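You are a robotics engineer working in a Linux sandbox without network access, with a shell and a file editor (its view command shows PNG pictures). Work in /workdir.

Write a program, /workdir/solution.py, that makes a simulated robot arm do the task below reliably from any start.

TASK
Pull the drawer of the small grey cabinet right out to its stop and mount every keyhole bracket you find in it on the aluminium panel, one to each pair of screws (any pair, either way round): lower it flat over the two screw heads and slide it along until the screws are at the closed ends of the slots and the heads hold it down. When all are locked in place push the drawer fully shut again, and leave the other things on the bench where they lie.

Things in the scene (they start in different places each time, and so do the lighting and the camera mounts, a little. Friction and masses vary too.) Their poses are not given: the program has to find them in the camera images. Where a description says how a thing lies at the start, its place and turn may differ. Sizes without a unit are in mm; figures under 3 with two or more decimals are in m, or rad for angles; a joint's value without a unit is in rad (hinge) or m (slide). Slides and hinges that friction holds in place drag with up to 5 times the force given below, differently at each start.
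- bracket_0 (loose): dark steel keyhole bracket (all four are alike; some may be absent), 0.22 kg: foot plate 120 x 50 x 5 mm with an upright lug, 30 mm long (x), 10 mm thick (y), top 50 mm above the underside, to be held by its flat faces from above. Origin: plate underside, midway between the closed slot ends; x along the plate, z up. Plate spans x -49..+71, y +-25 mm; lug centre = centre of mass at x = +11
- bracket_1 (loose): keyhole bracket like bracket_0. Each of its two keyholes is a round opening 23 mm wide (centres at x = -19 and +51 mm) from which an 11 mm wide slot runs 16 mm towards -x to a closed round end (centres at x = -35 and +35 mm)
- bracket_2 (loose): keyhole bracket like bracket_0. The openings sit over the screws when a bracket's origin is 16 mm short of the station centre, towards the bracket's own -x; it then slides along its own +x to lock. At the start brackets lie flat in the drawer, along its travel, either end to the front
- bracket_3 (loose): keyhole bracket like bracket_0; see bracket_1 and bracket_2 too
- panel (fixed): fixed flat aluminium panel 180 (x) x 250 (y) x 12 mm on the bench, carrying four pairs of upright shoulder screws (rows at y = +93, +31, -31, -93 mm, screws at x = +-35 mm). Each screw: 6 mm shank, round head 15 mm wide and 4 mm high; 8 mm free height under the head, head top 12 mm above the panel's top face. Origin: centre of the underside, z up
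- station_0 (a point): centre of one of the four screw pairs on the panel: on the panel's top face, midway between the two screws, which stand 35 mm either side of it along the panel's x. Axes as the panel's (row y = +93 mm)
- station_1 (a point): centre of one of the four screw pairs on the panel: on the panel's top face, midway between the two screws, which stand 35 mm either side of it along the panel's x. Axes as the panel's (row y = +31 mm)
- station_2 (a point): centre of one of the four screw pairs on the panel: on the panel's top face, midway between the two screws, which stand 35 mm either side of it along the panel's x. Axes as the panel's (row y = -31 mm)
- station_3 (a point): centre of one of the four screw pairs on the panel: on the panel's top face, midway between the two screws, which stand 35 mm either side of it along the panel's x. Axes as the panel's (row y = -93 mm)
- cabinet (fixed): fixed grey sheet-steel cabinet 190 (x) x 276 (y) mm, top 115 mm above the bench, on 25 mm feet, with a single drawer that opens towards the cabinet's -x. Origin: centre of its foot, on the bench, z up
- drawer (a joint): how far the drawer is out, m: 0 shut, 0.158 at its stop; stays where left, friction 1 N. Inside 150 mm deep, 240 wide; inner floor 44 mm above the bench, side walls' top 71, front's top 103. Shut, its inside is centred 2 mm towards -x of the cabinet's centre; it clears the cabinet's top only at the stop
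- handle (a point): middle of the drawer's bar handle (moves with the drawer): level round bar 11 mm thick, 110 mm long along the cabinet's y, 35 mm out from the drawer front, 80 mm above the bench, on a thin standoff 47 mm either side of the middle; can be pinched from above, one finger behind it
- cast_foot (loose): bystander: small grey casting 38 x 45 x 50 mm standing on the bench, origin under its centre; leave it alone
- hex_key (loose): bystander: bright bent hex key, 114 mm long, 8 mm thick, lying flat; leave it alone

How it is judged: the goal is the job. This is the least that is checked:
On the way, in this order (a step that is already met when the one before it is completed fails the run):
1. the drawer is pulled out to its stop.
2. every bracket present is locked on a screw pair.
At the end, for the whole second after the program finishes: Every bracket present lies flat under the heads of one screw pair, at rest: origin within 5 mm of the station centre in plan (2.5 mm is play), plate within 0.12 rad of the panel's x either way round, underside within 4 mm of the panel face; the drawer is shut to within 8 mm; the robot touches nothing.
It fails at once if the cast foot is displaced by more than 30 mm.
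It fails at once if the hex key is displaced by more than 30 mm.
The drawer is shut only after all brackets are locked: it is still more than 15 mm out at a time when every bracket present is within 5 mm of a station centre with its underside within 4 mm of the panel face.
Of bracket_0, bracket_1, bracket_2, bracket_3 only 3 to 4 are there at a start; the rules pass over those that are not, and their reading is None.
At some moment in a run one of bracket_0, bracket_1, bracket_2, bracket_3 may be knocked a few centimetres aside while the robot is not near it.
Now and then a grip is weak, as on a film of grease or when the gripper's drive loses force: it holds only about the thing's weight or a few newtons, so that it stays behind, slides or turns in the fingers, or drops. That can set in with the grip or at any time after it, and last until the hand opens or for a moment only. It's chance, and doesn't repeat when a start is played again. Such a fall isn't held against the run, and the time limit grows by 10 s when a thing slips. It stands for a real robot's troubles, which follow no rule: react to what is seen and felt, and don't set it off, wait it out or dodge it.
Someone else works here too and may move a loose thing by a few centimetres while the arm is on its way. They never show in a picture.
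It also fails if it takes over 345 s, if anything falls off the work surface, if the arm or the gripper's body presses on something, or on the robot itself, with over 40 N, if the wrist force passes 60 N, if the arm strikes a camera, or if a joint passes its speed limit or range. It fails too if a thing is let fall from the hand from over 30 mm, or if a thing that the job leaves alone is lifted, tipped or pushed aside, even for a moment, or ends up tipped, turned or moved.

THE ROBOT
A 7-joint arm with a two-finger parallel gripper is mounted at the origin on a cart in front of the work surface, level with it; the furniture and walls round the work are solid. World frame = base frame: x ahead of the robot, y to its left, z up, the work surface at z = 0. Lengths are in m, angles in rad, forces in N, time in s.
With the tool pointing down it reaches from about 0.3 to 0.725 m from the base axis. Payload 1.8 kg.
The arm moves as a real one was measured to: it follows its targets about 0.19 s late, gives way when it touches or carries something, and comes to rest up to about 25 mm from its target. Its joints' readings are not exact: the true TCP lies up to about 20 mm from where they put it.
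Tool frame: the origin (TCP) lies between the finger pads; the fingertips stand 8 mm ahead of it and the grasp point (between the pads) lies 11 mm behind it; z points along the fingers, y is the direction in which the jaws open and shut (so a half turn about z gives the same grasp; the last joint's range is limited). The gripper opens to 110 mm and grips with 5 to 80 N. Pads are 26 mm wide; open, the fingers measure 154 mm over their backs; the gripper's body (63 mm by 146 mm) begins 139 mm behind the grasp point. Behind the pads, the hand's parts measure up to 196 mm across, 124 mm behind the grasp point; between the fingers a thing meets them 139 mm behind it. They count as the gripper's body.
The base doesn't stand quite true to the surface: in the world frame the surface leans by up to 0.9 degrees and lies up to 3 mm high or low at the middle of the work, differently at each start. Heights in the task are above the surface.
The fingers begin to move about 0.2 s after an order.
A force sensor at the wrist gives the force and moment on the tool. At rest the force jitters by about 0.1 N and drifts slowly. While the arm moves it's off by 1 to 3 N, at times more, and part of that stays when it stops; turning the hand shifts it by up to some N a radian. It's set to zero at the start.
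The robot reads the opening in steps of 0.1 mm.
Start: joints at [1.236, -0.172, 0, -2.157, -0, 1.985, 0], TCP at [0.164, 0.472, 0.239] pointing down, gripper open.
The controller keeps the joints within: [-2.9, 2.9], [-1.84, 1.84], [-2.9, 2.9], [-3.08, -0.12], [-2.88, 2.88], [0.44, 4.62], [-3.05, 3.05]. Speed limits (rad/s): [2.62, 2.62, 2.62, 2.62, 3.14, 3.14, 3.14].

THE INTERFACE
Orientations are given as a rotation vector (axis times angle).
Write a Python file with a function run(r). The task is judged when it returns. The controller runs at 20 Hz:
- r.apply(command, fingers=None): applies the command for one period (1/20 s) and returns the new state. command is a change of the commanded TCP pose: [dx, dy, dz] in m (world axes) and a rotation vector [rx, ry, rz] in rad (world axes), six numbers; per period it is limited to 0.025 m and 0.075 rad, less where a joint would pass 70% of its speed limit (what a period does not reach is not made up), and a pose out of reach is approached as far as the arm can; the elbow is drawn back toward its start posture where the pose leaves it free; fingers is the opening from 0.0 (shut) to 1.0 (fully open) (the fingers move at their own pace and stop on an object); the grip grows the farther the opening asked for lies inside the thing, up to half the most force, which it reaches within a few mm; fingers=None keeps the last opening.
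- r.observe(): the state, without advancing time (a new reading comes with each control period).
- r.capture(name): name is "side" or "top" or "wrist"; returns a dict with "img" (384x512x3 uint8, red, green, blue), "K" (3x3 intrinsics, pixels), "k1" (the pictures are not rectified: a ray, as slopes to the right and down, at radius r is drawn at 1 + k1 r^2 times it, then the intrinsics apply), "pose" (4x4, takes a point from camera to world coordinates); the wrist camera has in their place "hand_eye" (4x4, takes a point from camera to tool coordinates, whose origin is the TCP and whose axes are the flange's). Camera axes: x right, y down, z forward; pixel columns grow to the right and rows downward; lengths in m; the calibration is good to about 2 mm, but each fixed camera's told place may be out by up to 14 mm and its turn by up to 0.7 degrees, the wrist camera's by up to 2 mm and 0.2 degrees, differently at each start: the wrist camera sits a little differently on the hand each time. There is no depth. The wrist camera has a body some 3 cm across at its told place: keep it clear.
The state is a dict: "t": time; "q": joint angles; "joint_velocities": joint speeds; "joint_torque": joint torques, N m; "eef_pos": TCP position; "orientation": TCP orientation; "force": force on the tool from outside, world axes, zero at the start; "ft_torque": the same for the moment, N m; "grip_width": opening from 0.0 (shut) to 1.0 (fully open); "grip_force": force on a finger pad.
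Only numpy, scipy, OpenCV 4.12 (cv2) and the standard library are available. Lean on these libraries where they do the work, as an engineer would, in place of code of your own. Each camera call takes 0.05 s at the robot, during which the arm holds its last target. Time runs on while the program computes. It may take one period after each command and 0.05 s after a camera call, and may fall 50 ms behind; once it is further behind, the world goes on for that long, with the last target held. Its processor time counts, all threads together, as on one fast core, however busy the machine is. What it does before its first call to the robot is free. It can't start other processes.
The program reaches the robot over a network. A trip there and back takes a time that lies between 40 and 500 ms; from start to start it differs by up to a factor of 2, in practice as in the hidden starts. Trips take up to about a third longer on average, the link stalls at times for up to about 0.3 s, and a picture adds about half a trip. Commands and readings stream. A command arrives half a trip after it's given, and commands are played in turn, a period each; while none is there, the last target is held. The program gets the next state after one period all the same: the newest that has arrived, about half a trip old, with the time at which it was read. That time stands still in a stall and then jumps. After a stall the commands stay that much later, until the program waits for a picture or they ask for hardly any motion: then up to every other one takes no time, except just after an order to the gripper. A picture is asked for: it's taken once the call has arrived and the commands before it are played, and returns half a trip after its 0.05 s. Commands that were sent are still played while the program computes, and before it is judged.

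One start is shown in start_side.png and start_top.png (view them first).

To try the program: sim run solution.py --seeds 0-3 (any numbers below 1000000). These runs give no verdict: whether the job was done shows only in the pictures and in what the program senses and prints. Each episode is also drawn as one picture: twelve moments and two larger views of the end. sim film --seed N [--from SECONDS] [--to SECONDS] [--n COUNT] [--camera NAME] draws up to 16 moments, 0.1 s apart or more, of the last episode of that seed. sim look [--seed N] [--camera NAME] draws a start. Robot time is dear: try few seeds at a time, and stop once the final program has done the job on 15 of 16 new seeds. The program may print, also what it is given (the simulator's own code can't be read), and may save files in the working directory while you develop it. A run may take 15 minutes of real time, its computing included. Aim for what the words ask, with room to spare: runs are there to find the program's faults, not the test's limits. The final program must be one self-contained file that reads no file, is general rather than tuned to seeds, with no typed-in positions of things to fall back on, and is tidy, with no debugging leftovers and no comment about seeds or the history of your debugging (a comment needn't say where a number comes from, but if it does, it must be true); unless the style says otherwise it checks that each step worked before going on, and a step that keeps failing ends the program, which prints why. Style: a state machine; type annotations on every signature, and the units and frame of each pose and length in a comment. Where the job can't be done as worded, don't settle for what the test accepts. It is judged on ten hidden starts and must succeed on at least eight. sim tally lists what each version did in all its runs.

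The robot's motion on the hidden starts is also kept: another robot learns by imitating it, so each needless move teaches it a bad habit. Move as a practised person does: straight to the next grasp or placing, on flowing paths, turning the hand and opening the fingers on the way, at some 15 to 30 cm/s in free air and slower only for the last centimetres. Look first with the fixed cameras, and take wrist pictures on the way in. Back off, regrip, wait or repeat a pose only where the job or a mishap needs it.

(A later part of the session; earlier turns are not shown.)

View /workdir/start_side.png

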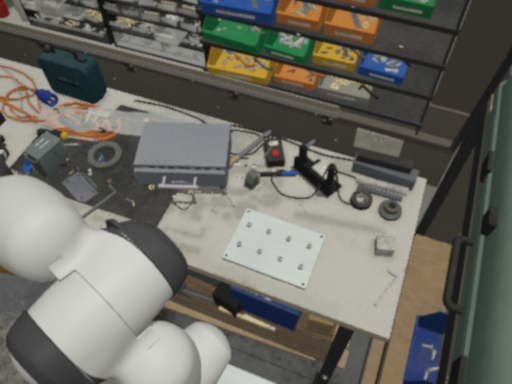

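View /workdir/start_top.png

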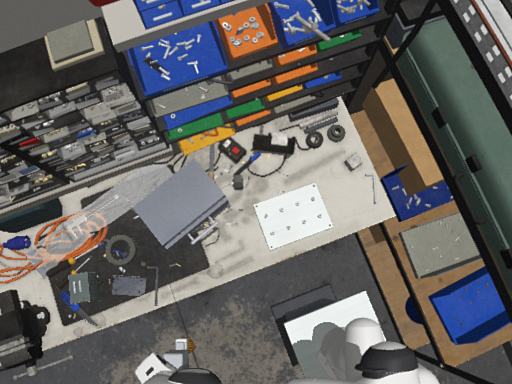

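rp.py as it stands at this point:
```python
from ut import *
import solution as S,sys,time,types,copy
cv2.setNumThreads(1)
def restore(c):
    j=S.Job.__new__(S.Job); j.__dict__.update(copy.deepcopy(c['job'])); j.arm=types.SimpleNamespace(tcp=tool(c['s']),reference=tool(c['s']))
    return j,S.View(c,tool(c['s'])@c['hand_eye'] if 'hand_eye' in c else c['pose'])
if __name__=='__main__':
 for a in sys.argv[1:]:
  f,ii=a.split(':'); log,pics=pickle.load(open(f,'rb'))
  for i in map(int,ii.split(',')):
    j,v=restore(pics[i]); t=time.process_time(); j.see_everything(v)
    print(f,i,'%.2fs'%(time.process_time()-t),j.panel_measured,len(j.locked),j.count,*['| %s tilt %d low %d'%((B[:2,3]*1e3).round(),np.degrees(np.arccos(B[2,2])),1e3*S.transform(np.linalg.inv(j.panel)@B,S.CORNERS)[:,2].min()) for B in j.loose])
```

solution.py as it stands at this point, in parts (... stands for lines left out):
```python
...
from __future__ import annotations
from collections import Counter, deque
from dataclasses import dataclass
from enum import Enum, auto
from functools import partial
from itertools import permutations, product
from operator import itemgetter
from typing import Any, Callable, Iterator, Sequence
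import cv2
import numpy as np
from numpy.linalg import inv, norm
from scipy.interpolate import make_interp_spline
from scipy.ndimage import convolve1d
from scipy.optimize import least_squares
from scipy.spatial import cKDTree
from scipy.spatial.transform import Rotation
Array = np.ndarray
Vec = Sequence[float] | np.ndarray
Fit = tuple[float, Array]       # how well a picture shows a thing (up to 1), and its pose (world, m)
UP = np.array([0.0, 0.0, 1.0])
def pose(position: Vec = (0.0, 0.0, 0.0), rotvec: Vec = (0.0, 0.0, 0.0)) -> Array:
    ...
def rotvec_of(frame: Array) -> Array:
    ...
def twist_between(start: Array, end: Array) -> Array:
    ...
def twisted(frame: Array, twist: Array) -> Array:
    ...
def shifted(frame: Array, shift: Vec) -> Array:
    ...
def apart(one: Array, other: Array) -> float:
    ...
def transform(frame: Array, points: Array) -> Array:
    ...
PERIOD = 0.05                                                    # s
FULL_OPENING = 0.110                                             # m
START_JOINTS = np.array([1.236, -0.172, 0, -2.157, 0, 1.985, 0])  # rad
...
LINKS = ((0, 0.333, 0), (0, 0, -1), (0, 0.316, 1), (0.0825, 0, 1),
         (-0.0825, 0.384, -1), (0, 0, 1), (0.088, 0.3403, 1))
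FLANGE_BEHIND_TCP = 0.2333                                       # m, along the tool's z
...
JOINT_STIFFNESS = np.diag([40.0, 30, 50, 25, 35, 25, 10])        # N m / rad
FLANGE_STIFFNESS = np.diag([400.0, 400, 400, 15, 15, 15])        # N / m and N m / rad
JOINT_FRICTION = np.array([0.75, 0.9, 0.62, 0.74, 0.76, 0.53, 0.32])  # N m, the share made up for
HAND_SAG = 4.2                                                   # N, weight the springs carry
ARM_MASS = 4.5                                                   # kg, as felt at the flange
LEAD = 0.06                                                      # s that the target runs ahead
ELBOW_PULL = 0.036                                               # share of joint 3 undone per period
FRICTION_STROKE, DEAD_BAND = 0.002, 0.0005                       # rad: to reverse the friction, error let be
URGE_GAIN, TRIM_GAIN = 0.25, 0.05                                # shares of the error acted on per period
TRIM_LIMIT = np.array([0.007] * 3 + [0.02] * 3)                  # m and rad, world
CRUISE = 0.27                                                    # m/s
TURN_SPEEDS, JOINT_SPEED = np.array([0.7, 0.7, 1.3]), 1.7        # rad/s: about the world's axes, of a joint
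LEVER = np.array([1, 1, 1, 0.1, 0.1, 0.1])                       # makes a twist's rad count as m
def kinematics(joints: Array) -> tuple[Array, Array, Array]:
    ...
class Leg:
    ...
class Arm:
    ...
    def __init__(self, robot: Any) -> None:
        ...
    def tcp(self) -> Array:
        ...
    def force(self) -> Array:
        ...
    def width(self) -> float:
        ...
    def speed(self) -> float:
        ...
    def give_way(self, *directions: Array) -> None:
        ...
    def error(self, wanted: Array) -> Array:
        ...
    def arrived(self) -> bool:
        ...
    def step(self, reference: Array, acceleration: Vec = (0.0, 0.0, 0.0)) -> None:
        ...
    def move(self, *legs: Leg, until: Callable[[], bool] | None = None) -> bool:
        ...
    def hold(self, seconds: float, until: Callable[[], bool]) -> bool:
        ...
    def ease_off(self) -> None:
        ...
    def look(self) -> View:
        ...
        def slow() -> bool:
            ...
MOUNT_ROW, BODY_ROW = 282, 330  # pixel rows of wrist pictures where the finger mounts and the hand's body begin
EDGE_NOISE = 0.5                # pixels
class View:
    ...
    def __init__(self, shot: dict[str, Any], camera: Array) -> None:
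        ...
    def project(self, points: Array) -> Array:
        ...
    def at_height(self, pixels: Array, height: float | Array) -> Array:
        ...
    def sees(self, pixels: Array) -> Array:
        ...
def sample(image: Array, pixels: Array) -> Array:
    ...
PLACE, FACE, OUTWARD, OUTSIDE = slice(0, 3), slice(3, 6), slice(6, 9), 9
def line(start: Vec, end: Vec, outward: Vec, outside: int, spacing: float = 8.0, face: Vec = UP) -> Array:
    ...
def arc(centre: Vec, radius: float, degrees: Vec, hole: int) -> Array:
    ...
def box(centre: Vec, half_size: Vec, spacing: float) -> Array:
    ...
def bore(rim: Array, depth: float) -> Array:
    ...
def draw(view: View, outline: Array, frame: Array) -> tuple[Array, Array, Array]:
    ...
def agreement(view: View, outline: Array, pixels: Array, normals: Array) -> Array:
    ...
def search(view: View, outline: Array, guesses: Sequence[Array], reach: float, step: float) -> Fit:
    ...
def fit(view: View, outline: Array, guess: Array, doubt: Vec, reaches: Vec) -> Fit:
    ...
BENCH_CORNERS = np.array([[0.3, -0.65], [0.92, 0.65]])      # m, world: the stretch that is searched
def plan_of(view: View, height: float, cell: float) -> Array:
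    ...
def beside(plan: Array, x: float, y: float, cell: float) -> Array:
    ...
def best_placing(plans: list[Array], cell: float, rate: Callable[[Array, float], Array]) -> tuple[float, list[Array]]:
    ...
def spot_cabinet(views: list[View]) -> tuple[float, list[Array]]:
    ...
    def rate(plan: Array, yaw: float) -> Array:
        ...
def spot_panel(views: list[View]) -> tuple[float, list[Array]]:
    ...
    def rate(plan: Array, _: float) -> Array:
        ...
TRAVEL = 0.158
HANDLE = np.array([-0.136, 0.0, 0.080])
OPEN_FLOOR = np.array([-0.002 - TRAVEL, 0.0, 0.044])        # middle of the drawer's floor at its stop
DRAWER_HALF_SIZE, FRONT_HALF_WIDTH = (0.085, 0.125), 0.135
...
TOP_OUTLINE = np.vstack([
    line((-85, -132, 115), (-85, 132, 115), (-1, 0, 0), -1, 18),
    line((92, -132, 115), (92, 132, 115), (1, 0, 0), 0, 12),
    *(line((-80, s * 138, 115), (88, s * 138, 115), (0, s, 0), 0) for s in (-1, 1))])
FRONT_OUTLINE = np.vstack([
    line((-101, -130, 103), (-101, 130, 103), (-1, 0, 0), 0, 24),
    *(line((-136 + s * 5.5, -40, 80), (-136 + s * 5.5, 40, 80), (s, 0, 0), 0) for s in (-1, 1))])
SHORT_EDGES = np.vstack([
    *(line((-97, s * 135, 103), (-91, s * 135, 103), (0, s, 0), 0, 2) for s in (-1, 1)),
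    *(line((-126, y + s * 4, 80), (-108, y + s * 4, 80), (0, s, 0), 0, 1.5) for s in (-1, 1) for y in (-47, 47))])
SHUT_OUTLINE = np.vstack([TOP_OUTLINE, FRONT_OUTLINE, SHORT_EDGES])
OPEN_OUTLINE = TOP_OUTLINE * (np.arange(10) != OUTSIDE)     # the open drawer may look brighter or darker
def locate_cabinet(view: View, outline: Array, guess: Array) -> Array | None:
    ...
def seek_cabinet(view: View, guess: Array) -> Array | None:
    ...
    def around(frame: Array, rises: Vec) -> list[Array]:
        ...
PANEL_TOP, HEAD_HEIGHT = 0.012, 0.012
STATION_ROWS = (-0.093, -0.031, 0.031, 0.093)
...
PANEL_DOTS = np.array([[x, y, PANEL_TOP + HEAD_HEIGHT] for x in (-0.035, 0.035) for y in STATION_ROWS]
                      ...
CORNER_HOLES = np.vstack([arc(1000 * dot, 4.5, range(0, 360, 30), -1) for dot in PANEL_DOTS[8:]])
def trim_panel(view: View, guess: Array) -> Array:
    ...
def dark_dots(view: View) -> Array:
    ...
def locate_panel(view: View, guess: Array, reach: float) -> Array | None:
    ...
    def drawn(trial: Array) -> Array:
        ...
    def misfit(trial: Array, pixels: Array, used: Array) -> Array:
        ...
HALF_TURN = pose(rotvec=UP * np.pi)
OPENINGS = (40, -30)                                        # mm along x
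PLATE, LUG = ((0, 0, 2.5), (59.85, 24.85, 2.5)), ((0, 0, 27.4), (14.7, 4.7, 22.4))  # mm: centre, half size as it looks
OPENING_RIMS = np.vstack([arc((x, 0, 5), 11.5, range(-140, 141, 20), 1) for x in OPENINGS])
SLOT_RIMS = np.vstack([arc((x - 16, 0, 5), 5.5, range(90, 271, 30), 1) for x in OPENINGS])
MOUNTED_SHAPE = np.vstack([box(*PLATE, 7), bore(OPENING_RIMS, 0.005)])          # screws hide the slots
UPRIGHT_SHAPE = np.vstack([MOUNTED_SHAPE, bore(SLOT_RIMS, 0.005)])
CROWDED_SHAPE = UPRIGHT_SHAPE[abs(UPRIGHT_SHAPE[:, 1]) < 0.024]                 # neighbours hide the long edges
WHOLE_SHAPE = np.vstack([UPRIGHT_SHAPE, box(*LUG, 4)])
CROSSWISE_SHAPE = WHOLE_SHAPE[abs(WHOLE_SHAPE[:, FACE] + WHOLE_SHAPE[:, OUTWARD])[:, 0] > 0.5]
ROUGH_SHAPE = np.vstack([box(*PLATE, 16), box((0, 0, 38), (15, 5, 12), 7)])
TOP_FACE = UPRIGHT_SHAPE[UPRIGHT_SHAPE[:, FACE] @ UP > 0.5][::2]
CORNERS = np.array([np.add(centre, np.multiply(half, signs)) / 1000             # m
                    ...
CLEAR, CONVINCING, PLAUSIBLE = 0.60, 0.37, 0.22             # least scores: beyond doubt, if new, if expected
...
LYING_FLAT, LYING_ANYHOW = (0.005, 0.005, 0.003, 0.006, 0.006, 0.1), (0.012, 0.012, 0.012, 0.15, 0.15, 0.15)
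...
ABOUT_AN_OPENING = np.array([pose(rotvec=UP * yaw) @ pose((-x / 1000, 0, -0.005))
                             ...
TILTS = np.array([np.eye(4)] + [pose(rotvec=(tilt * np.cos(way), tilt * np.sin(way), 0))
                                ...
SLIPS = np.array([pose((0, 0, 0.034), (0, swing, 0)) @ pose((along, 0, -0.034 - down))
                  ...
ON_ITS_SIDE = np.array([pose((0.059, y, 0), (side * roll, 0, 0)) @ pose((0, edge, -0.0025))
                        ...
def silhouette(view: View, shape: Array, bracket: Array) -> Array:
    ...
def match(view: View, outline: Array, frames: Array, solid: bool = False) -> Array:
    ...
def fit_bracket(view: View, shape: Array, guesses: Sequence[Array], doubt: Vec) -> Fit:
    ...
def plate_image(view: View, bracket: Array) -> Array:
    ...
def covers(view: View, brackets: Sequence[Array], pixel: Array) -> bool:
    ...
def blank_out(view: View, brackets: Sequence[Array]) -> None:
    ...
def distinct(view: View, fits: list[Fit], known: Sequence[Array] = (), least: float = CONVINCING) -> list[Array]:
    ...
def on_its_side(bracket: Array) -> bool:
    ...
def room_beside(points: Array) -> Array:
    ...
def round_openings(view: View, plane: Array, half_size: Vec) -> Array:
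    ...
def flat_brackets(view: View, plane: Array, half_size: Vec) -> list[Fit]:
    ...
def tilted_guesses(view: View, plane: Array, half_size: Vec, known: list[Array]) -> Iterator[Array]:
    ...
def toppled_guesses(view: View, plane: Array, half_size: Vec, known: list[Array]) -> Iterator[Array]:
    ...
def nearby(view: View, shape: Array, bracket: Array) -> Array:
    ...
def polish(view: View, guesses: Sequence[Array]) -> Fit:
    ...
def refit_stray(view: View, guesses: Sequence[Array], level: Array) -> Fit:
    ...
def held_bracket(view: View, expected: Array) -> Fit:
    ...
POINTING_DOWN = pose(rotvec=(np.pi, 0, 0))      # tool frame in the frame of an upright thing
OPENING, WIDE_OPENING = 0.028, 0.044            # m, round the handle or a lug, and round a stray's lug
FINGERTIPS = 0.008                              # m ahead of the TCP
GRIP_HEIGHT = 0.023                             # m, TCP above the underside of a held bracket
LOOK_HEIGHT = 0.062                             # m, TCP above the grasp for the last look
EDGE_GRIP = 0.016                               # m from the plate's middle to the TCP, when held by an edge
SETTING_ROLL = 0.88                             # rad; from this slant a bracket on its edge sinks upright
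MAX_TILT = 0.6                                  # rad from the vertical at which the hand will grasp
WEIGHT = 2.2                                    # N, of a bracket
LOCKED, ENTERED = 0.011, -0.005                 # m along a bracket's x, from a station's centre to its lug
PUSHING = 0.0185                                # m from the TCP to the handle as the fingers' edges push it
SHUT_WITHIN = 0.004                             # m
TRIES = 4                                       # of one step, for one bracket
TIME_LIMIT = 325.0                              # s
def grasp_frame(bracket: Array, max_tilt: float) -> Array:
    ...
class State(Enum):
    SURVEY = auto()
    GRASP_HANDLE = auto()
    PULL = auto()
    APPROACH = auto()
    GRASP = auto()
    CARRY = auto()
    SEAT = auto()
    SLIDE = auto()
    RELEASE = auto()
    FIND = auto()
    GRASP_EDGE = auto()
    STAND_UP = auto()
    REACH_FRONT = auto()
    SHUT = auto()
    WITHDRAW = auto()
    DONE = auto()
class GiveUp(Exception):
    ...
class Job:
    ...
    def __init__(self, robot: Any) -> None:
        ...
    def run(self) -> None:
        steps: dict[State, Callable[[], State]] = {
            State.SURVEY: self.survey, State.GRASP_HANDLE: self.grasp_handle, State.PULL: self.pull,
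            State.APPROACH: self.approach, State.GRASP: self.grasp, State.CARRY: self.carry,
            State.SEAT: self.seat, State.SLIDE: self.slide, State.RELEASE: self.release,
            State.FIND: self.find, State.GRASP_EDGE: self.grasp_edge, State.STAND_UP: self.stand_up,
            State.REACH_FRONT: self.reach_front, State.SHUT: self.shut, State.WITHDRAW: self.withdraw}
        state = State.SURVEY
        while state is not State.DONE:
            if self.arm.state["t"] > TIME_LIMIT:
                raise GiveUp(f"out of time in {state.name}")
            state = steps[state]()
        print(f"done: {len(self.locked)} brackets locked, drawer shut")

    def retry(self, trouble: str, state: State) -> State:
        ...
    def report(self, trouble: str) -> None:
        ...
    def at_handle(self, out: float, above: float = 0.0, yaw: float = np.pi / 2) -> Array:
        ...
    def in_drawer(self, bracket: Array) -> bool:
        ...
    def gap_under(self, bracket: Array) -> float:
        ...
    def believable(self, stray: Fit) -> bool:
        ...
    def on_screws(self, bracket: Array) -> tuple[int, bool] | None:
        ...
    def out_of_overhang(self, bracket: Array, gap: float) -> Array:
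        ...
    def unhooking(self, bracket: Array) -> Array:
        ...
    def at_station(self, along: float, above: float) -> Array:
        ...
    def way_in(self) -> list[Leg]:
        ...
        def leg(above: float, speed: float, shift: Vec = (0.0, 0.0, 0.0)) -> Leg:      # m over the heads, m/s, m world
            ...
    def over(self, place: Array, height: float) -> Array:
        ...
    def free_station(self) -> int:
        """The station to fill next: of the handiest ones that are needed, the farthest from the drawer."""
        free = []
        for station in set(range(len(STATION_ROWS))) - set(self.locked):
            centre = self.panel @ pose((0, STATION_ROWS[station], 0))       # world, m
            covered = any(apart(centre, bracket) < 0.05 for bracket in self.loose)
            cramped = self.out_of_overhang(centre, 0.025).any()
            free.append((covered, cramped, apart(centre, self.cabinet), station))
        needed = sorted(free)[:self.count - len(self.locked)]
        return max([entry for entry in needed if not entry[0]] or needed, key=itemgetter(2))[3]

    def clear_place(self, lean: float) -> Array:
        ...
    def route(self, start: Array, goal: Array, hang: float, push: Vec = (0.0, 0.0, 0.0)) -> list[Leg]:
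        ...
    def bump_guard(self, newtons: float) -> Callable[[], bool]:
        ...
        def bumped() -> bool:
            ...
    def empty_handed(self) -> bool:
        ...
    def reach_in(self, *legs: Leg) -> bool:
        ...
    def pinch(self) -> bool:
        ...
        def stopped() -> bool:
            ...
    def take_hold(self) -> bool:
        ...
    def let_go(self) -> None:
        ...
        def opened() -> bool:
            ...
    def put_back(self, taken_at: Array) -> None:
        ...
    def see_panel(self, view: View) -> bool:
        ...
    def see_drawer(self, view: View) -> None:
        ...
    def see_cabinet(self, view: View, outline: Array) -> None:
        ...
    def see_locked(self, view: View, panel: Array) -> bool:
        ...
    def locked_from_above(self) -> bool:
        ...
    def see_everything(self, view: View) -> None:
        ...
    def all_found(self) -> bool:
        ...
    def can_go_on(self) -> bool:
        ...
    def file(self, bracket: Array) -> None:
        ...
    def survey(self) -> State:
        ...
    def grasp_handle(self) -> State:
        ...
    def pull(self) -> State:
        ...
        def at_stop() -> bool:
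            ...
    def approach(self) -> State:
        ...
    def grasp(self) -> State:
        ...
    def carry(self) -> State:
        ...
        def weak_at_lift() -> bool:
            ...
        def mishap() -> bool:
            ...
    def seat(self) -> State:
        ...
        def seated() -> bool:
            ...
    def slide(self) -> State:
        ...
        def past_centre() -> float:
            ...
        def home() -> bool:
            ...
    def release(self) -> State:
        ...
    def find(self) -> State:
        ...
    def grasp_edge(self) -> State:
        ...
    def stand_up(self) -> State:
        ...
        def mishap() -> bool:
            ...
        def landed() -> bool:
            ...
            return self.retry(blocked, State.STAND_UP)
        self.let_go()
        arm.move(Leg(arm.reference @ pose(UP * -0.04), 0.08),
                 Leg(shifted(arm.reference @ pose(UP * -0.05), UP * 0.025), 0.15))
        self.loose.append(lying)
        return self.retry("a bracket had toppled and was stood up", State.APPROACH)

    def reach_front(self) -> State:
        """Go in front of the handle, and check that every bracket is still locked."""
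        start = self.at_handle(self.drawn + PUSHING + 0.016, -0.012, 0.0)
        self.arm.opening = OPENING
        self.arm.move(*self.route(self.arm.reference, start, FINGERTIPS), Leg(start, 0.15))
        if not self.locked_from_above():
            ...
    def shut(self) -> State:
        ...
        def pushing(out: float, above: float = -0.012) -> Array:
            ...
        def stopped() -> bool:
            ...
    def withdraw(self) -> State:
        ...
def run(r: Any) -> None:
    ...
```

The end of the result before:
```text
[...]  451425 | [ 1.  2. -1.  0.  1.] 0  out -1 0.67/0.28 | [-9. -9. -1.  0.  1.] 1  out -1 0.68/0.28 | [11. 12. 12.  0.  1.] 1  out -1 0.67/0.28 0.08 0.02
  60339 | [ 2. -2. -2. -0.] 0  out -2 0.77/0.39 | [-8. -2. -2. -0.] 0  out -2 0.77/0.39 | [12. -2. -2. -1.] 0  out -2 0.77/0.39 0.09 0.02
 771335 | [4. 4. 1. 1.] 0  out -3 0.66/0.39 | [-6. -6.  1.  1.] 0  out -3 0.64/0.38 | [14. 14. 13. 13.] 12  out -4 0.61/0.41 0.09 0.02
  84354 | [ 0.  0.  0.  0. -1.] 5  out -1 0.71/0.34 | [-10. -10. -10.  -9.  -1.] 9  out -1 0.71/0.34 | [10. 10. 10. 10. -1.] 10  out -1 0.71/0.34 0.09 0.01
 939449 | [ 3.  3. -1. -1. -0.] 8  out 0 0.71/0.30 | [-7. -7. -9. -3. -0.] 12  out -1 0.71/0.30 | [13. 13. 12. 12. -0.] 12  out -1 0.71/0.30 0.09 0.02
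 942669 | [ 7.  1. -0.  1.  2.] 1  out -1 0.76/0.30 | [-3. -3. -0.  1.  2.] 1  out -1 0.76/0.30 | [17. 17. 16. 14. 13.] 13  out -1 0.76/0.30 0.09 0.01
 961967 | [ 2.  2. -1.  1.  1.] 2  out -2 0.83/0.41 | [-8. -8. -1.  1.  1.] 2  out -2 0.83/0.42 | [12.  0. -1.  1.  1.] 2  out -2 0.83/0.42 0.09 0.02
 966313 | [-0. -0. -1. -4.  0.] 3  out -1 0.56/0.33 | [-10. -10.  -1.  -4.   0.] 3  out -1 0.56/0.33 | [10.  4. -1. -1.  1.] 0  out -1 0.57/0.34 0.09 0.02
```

```bash
cd /workdir && sed 's/cramped = self.out_of_overhang(centre, 0.025).any()/cramped = False/' dev.py > tight.py; sim run tight.py --seeds 301; python3 - <<'EOF'
import pickle,numpy as np
l,p=pickle.load(open('/workdir/data/run_278965.pkl','rb'))
from itertools import groupby
print([(k,np.ptp([s['force'] for s in g],axis=0).round().tolist()) for k,g in groupby(l,lambda s:s['tag']) if k in('carry','seat','reach_front','release')])
EOF
```

```text
seed 301: ran (43.82 s, 0.71 s of it while the program computed)
  peaks (forces smoothed over 0.04 s; joint_speed as a share of its limit): {'wrist_N': 13.72, 'joint_speed': 0.37}
  printed:
    7.6 pull drawn 157.9 loose 3 cab moved [16.9 -3.8  7.2 -6.6  5.7 26.7]
    16.4 st 1 held 0.71 [ 1.1 -2.1  0. ] 0.00 pan [-1.7  5.1 -1.4] at heads [-1.   0.8] low 0.4 home True [ 2.4 -0.8  0.6]
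    25.3 st 2 held 0.61 [-1.1  2.   0. ] -0.00 pan [2.  1.  1.1] at heads [-0.4  0.2] low 1.8 home True [ 1.9 -0.5 -0.8]
    35.7 st 3 held 0.48 [ 1.6 -2.  -0.3] 0.00 pan [ 1.6 -1.   1.2] at heads [0.7 0.8] low 2.9 home True [ 3.  -1.2 -1.4]
          locked 1:[ 1.7 -0.5 -0.5] 2:[ 1.3 -0.1  0. ] 3:[ 1.4 -1.4 -0.5] loose 0 of 3
    41.9 shut drawn -2.0 loose 0
          locked 1:[ 2.5 -1.   0.6] 2:[-0.  -0.5  0.7] 3:[ 1.9 -1.3  0.3] loose 0 of 3
    done: 3 brackets locked, drawer shut
    data/run_278965.pkl
seed 301 drawn, picture: /workdir/pics/film_94_301.png
1 run
[('carry', [4.0, 5.0, 7.0]), ('seat', [5.0, 2.0, 18.0]), ('release', [7.0, 1.0, 3.0]), ('carry', [7.0, 4.0, 6.0]), ('seat', [1.0, 2.0, 2.0]), ('release', [5.0, 1.0, 3.0]), ('carry', [4.0, 5.0, 6.0]), ('seat', [2.0, 1.0, 2.0]), ('release', [6.0, 1.0, 3.0]), ('reach_front', [5.0, 5.0, 5.0])]
```

```bash
cd /workdir && md5sum solution.py | tee final.md5; sim run solution.py --seeds 400-403 | tee g1.txt
```

```text
647b424eb92cf2b8c959da9864dfb977  solution.py
seed 400: ran (56.49 s, 0.67 s of it while the program computed)
  peaks (forces smoothed over 0.04 s; joint_speed as a share of its limit): {'wrist_N': 13.55, 'joint_speed': 0.36}
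  printed:
    done: 4 brackets locked, drawer shut
seed 401: ran (44.76 s, 0.68 s of it while the program computed)
  peaks (forces smoothed over 0.04 s; joint_speed as a share of its limit): {'wrist_N': 12.79, 'joint_speed': 0.37}
  printed:
    done: 3 brackets locked, drawer shut
seed 402: ran (49.12 s, 0.62 s of it while the program computed)
  peaks (forces smoothed over 0.04 s; joint_speed as a share of its limit): {'wrist_N': 14.5, 'joint_speed': 0.35}
  printed:
    done: 3 brackets locked, drawer shut
seed 403: ran (58.46 s, 0.78 s of it while the program computed)
  peaks (forces smoothed over 0.04 s; joint_speed as a share of its limit): {'wrist_N': 13.43, 'joint_speed': 0.36}; upsets: ['bracket_0 knocked at 13.5 s']
  printed:
    done: 4 brackets locked, drawer shut
seed 400 drawn, picture: /workdir/pics/film_98_400.png
seed 401 drawn, picture: /workdir/pics/film_98_401.png
seed 402 drawn, picture: /workdir/pics/film_98_402.png
seed 403 drawn, picture: /workdir/pics/film_98_403.png
4 run
```

```bash
cd /workdir && sim run solution.py --seeds 404-407 | tee g2.txt
```

```text
seed 404: ran (58.13 s, 0.77 s of it while the program computed)
  peaks (forces smoothed over 0.04 s; joint_speed as a share of its limit): {'wrist_N': 13.96, 'joint_speed': 0.36}
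  printed:
    done: 4 brackets locked, drawer shut
seed 405: ran (47.03 s, 0.68 s of it while the program computed)
  peaks (forces smoothed over 0.04 s; joint_speed as a share of its limit): {'wrist_N': 12.4, 'joint_speed': 0.36}
  printed:
    done: 3 brackets locked, drawer shut
seed 406: ran (58.73 s, 0.77 s of it while the program computed)
  peaks (forces smoothed over 0.04 s; joint_speed as a share of its limit): {'wrist_N': 14.38, 'joint_speed': 0.36}; upsets: ['bracket_3 knocked at 23.2 s']
  printed:
    done: 4 brackets locked, drawer shut
seed 407: ran (45.15 s, 0.57 s of it while the program computed)
  peaks (forces smoothed over 0.04 s; joint_speed as a share of its limit): {'wrist_N': 12.64, 'joint_speed': 0.36}
  printed:
    done: 3 brackets locked, drawer shut
seed 404 drawn, picture: /workdir/pics/film_102_404.png
seed 405 drawn, picture: /workdir/pics/film_102_405.png
seed 406 drawn, picture: /workdir/pics/film_102_406.png
seed 407 drawn, picture: /workdir/pics/film_102_407.png
4 run
```

```bash
cd /workdir && sim run solution.py --seeds 408-411 | tee g3.txt
```

```text
seed 408: ran (45.46 s, 0.66 s of it while the program computed)
  peaks (forces smoothed over 0.04 s; joint_speed as a share of its limit): {'wrist_N': 14.14, 'joint_speed': 0.36}; upsets: ['bracket_2 knocked at 38.9 s']
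  printed:
    done: 3 brackets locked, drawer shut
seed 409: ran (46.98 s, 0.47 s of it while the program computed)
  peaks (forces smoothed over 0.04 s; joint_speed as a share of its limit): {'wrist_N': 13.22, 'joint_speed': 0.39}
  printed:
    done: 3 brackets locked, drawer shut
seed 410: ran (57.66 s, 0.67 s of it while the program computed)
  peaks (forces smoothed over 0.04 s; joint_speed as a share of its limit): {'wrist_N': 12.25, 'joint_speed': 0.35}
  printed:
    done: 4 brackets locked, drawer shut
seed 411: ran (46.5 s, 0.57 s of it while the program computed)
  peaks (forces smoothed over 0.04 s; joint_speed as a share of its limit): {'wrist_N': 12.1, 'joint_speed': 0.36}; upsets: ['bracket_2 knocked at 14.9 s']
  printed:
    done: 3 brackets locked, drawer shut
seed 408 drawn, picture: /workdir/pics/film_106_408.png
seed 409 drawn, picture: /workdir/pics/film_106_409.png
seed 410 drawn, picture: /workdir/pics/film_106_410.png
seed 411 drawn, picture: /workdir/pics/film_106_411.png
4 run
```

```bash
cd /workdir && sim run solution.py --seeds 412-415 | tee g4.txt
```

```text
seed 412: ran (53.51 s, 0.68 s of it while the program computed)
  peaks (forces smoothed over 0.04 s; joint_speed as a share of its limit): {'wrist_N': 13.17, 'joint_speed': 0.36}; upsets: ['bracket_3 knocked at 19.7 s']
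  printed:
    26.3 s: a bracket has come out of its lock
    done: 3 brackets locked, drawer shut
seed 413: ran (45.18 s, 0.7 s of it while the program computed)
  peaks (forces smoothed over 0.04 s; joint_speed as a share of its limit): {'wrist_N': 15.14, 'joint_speed': 0.36}
  printed:
    done: 3 brackets locked, drawer shut
seed 414: ran (55.81 s, 0.65 s of it while the program computed)
  peaks (forces smoothed over 0.04 s; joint_speed as a share of its limit): {'wrist_N': 13.08, 'joint_speed': 0.36}; upsets: ['bracket_1 knocked at 39.4 s']
  printed:
    done: 4 brackets locked, drawer shut
seed 415: ran (63.03 s, 0.88 s of it while the program computed)
  peaks (forces smoothed over 0.04 s; joint_speed as a share of its limit): {'wrist_N': 14.02, 'joint_speed': 0.36}; upsets: ['bracket_3 knocked at 29.5 s']
  printed:
    36.0 s: a bracket has come out of its lock
    done: 4 brackets locked, drawer shut
seed 412 drawn, picture: /workdir/pics/film_110_412.png
seed 413 drawn, picture: /workdir/pics/film_110_413.png
seed 414 drawn, picture: /workdir/pics/film_110_414.png
seed 415 drawn, picture: /workdir/pics/film_110_415.png
4 run
```

```bash
cd /workdir && python3 - <<'EOF'
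import re,subprocess,cv2,numpy as np,glob
t=''.join(open('g%d.txt'%i).read() for i in (1,2,3,4))
runs=re.findall(r'seed (\d+): ran \(([\d.]+) s.*?done: (\d)',t,re.S)
A=[];B=[];W=[]
for s,T,n in runs:
    im=cv2.imread(sorted(glob.glob('pics/film_*_%s.png'%s))[-1])
    a=cv2.resize(im[835:995,830:1030],None,fx=2.4,fy=2.4,interpolation=cv2.INTER_CUBIC); cv2.putText(a,'%s n=%s'%(s,n),(4,20),0,.7,(0,255,255),2); A.append(a)
    w=cv2.resize(im[735:935,:600],None,fx=.7,fy=.7,interpolation=cv2.INTER_AREA); cv2.putText(w,s,(4,20),0,.6,(0,255,255),2); W.append(w)
    if n=='3':
        o=subprocess.run(['sim','film','--seed',s,'--from','%.1f'%(float(T)-8.5),'--to','%.1f'%(float(T)-8),'--n','2','--camera','top'],capture_output=True,text=True).stdout
        f=cv2.imread(o.split()[-1]); f=cv2.resize(f[:,:f.shape[1]//2],(600,450))[170:370,130:430]; f=cv2.resize(f,None,fx=1.12,fy=1.12); cv2.putText(f,s,(4,20),0,.6,(0,255,255),2); B.append(f)
g=lambda L,k:np.vstack([np.hstack((L+[0*L[0]]*k)[i:i+k]) for i in range(0,len(L),k)])
cv2.imwrite('o.png',g(A,4)); cv2.imwrite('o2.png',np.vstack([g(W,4),g(B,5)]))
EOF
sim tally | tail -12; md5sum -c final.md5
```

View /workdir/o.png

View /workdir/o2.png

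```text
version 10, drop.py: 4 runs, on seeds 9,11-13; peak wrist force 30 N, highest fall 89 mm, largest shift of a thing to be left alone 0 mm
version 11, drop.py: 4 runs, on seeds 9,14-16; peak wrist force 42 N, highest fall 73 mm, largest shift of a thing to be left alone 0 mm
version 12, drop.py: 4 runs, on seeds 9,15-17; peak wrist force 21 N, highest fall 83 mm, largest shift of a thing to be left alone 0 mm
version 13, solution.py: 8 runs, on seeds 100-107; peak wrist force 14 N, highest fall 0 mm, largest shift of a thing to be left alone 0 mm
version 14, short.py: 1 runs, on seeds 104; peak wrist force 5 N, highest fall 0 mm, largest shift of a thing to be left alone 0 mm
version 15, solution.py: 4 runs, on seeds 200-203; peak wrist force 15 N, highest fall 0 mm, largest shift of a thing to be left alone 0 mm
version 16, dev.py: 1 runs, on seeds 203; peak wrist force 15 N, highest fall 0 mm, largest shift of a thing to be left alone 0 mm
version 17, dev.py: 2 runs, on seeds 23,25; peak wrist force 16 N, highest fall 0 mm, largest shift of a thing to be left alone 0 mm
version 18, solution.py: 4 runs, on seeds 300-303; peak wrist force 16 N, highest fall 0 mm, largest shift of a thing to be left alone 0 mm
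version 19, tight.py: 2 runs, on seeds 30,301; peak wrist force 13 N, highest fall 0 mm, largest shift of a thing to be left alone 0 mm
version 20, tight.py: 1 runs, on seeds 301; peak wrist force 14 N, highest fall 0 mm, largest shift of a thing to be left alone 0 mm
version 21, solution.py as it stands: 16 runs, on seeds 400-415; peak wrist force 15 N, highest fall 0 mm, largest shift of a thing to be left alone 0 mm
solution.py: OK
```

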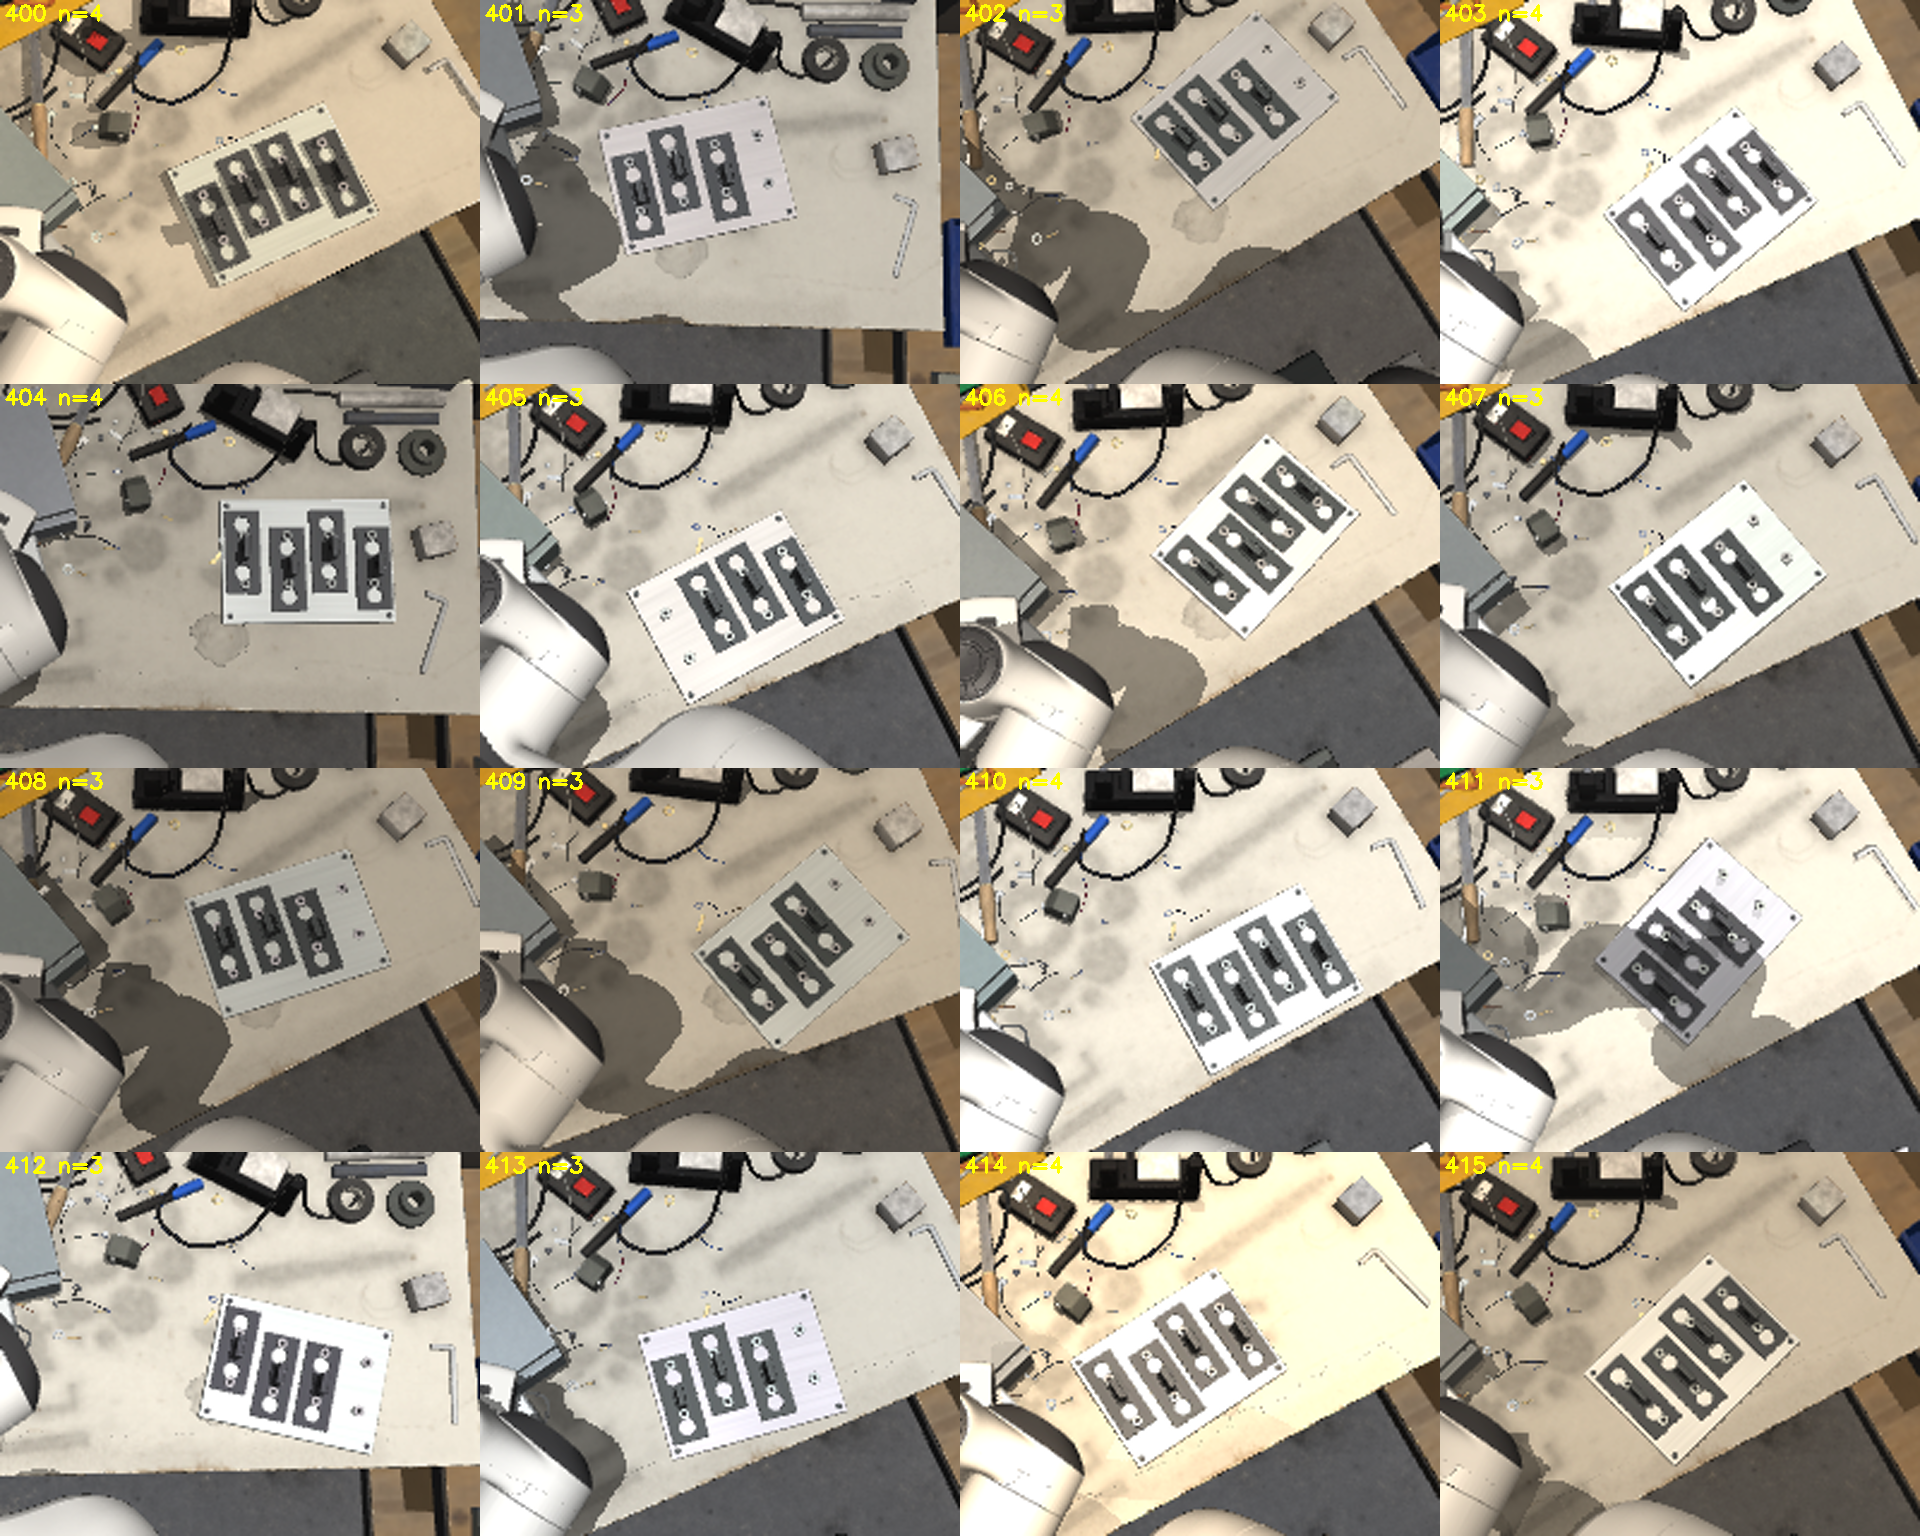

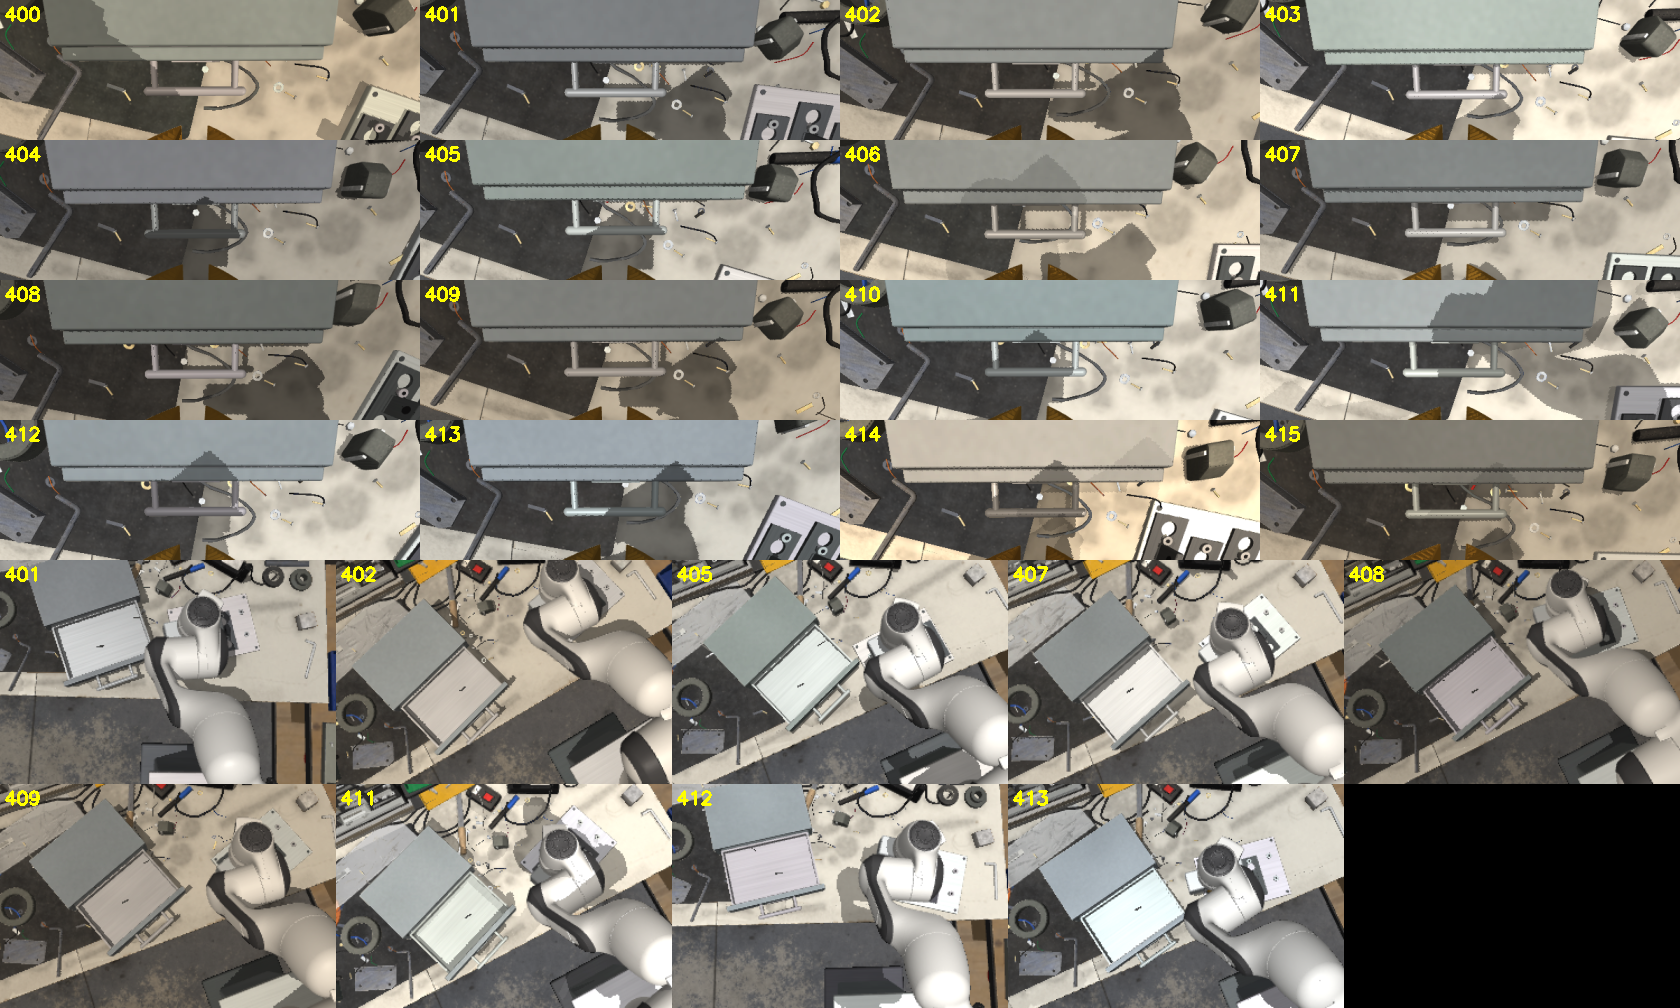

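```bash
cd /workdir && md5sum -c final.md5 && awk 'length>120' solution.py; grep -n -i -E "seed|debug|todo|open\(|pickle|import os" solution.py; python3 - <<'EOF'
import ast,re
s=open('/workdir/solution.py').read(); t=ast.parse(s); names=set()
for n in ast.walk(t):
    if isinstance(n,ast.Lambda): print('lambda',n.lineno)
    if isinstance(n,ast.FunctionDef):
        if n.returns is None: print('noret',n.name)
        for a in n.args.args+n.args.kwonlyargs+([n.args.vararg] if n.args.vararg else []):
            if a.annotation is None and a.arg!='self': print('noann',n.name,a.arg)
    if isinstance(n,(ast.FunctionDef,ast.ClassDef)): names.add(n.name)
    if isinstance(n,ast.Name) and isinstance(n.ctx,ast.Store): names.add(n.id)
    if isinstance(n,(ast.Import,ast.ImportFrom)): names|={a.asname or a.name for a in n.names}
print('unused:',[k for k in names if len(re.findall(r'\b'+re.escape(k)+r'\b',s))<2], len(s.splitlines()),'lines')
EOF
cat g[1-4].txt | grep -c knocked; cat g[1-4].txt | grep -E "^ +[0-9.]+ s:|gave up"
```

```bash
cd /workdir && python3 - <<'EOF'
from rp import *
import glob,importlib.util,traceback
sp=importlib.util.spec_from_file_location('old','keep/solution_before_tidy.py'); O=importlib.util.module_from_spec(sp); sys.modules['old']=O; sp.loader.exec_module(O)
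n=same=err=0
for f in sorted(glob.glob('data/run_*.pkl')):
    log,pics=pickle.load(open(f,'rb'))
    for i,c in [(i,c) for i,c in enumerate(pics) if c['tag']=='find'][:4]:
        try:
            j,v=restore(c); j.see_everything(v)
            k=O.Job.__new__(O.Job); k.__dict__.update(copy.deepcopy(c['job'])); k.arm=j.arm; k.see_everything(O.View(c,v.camera))
            for b in j.loose:
                assert np.allclose(j.unhooking(b),O.Job.unhooking(j,b))
                j.route(j.arm.tcp,j.over(S.grasp_frame(b,.05),.08),S.FINGERTIPS)
            j.station=j.free_station(); j.way_in(); j.clear_place(1)
            ok=len(j.loose)==len(k.loose) and all(min(S.apart(a,b) for b in k.loose)<.008 for a in j.loose)
            n+=1; same+=ok
            if not ok: print('differs',f,i,'new',len(j.loose),'old',len(k.loose),'wanted',j.count-len(j.locked))
        except Exception: err+=1; print(f,i,traceback.format_exc().splitlines()[-3:])
print(n,'pictures,',same,'same as the drop-tested version,',err,'errors')
EOF
```

```text
solution.py: OK
unused: ['annotations'] 1532 lines
7
    26.3 s: a bracket has come out of its lock
    36.0 s: a bracket has come out of its lock
```

```text
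50 pictures, 50 same as the drop-tested version, 0 errors
```

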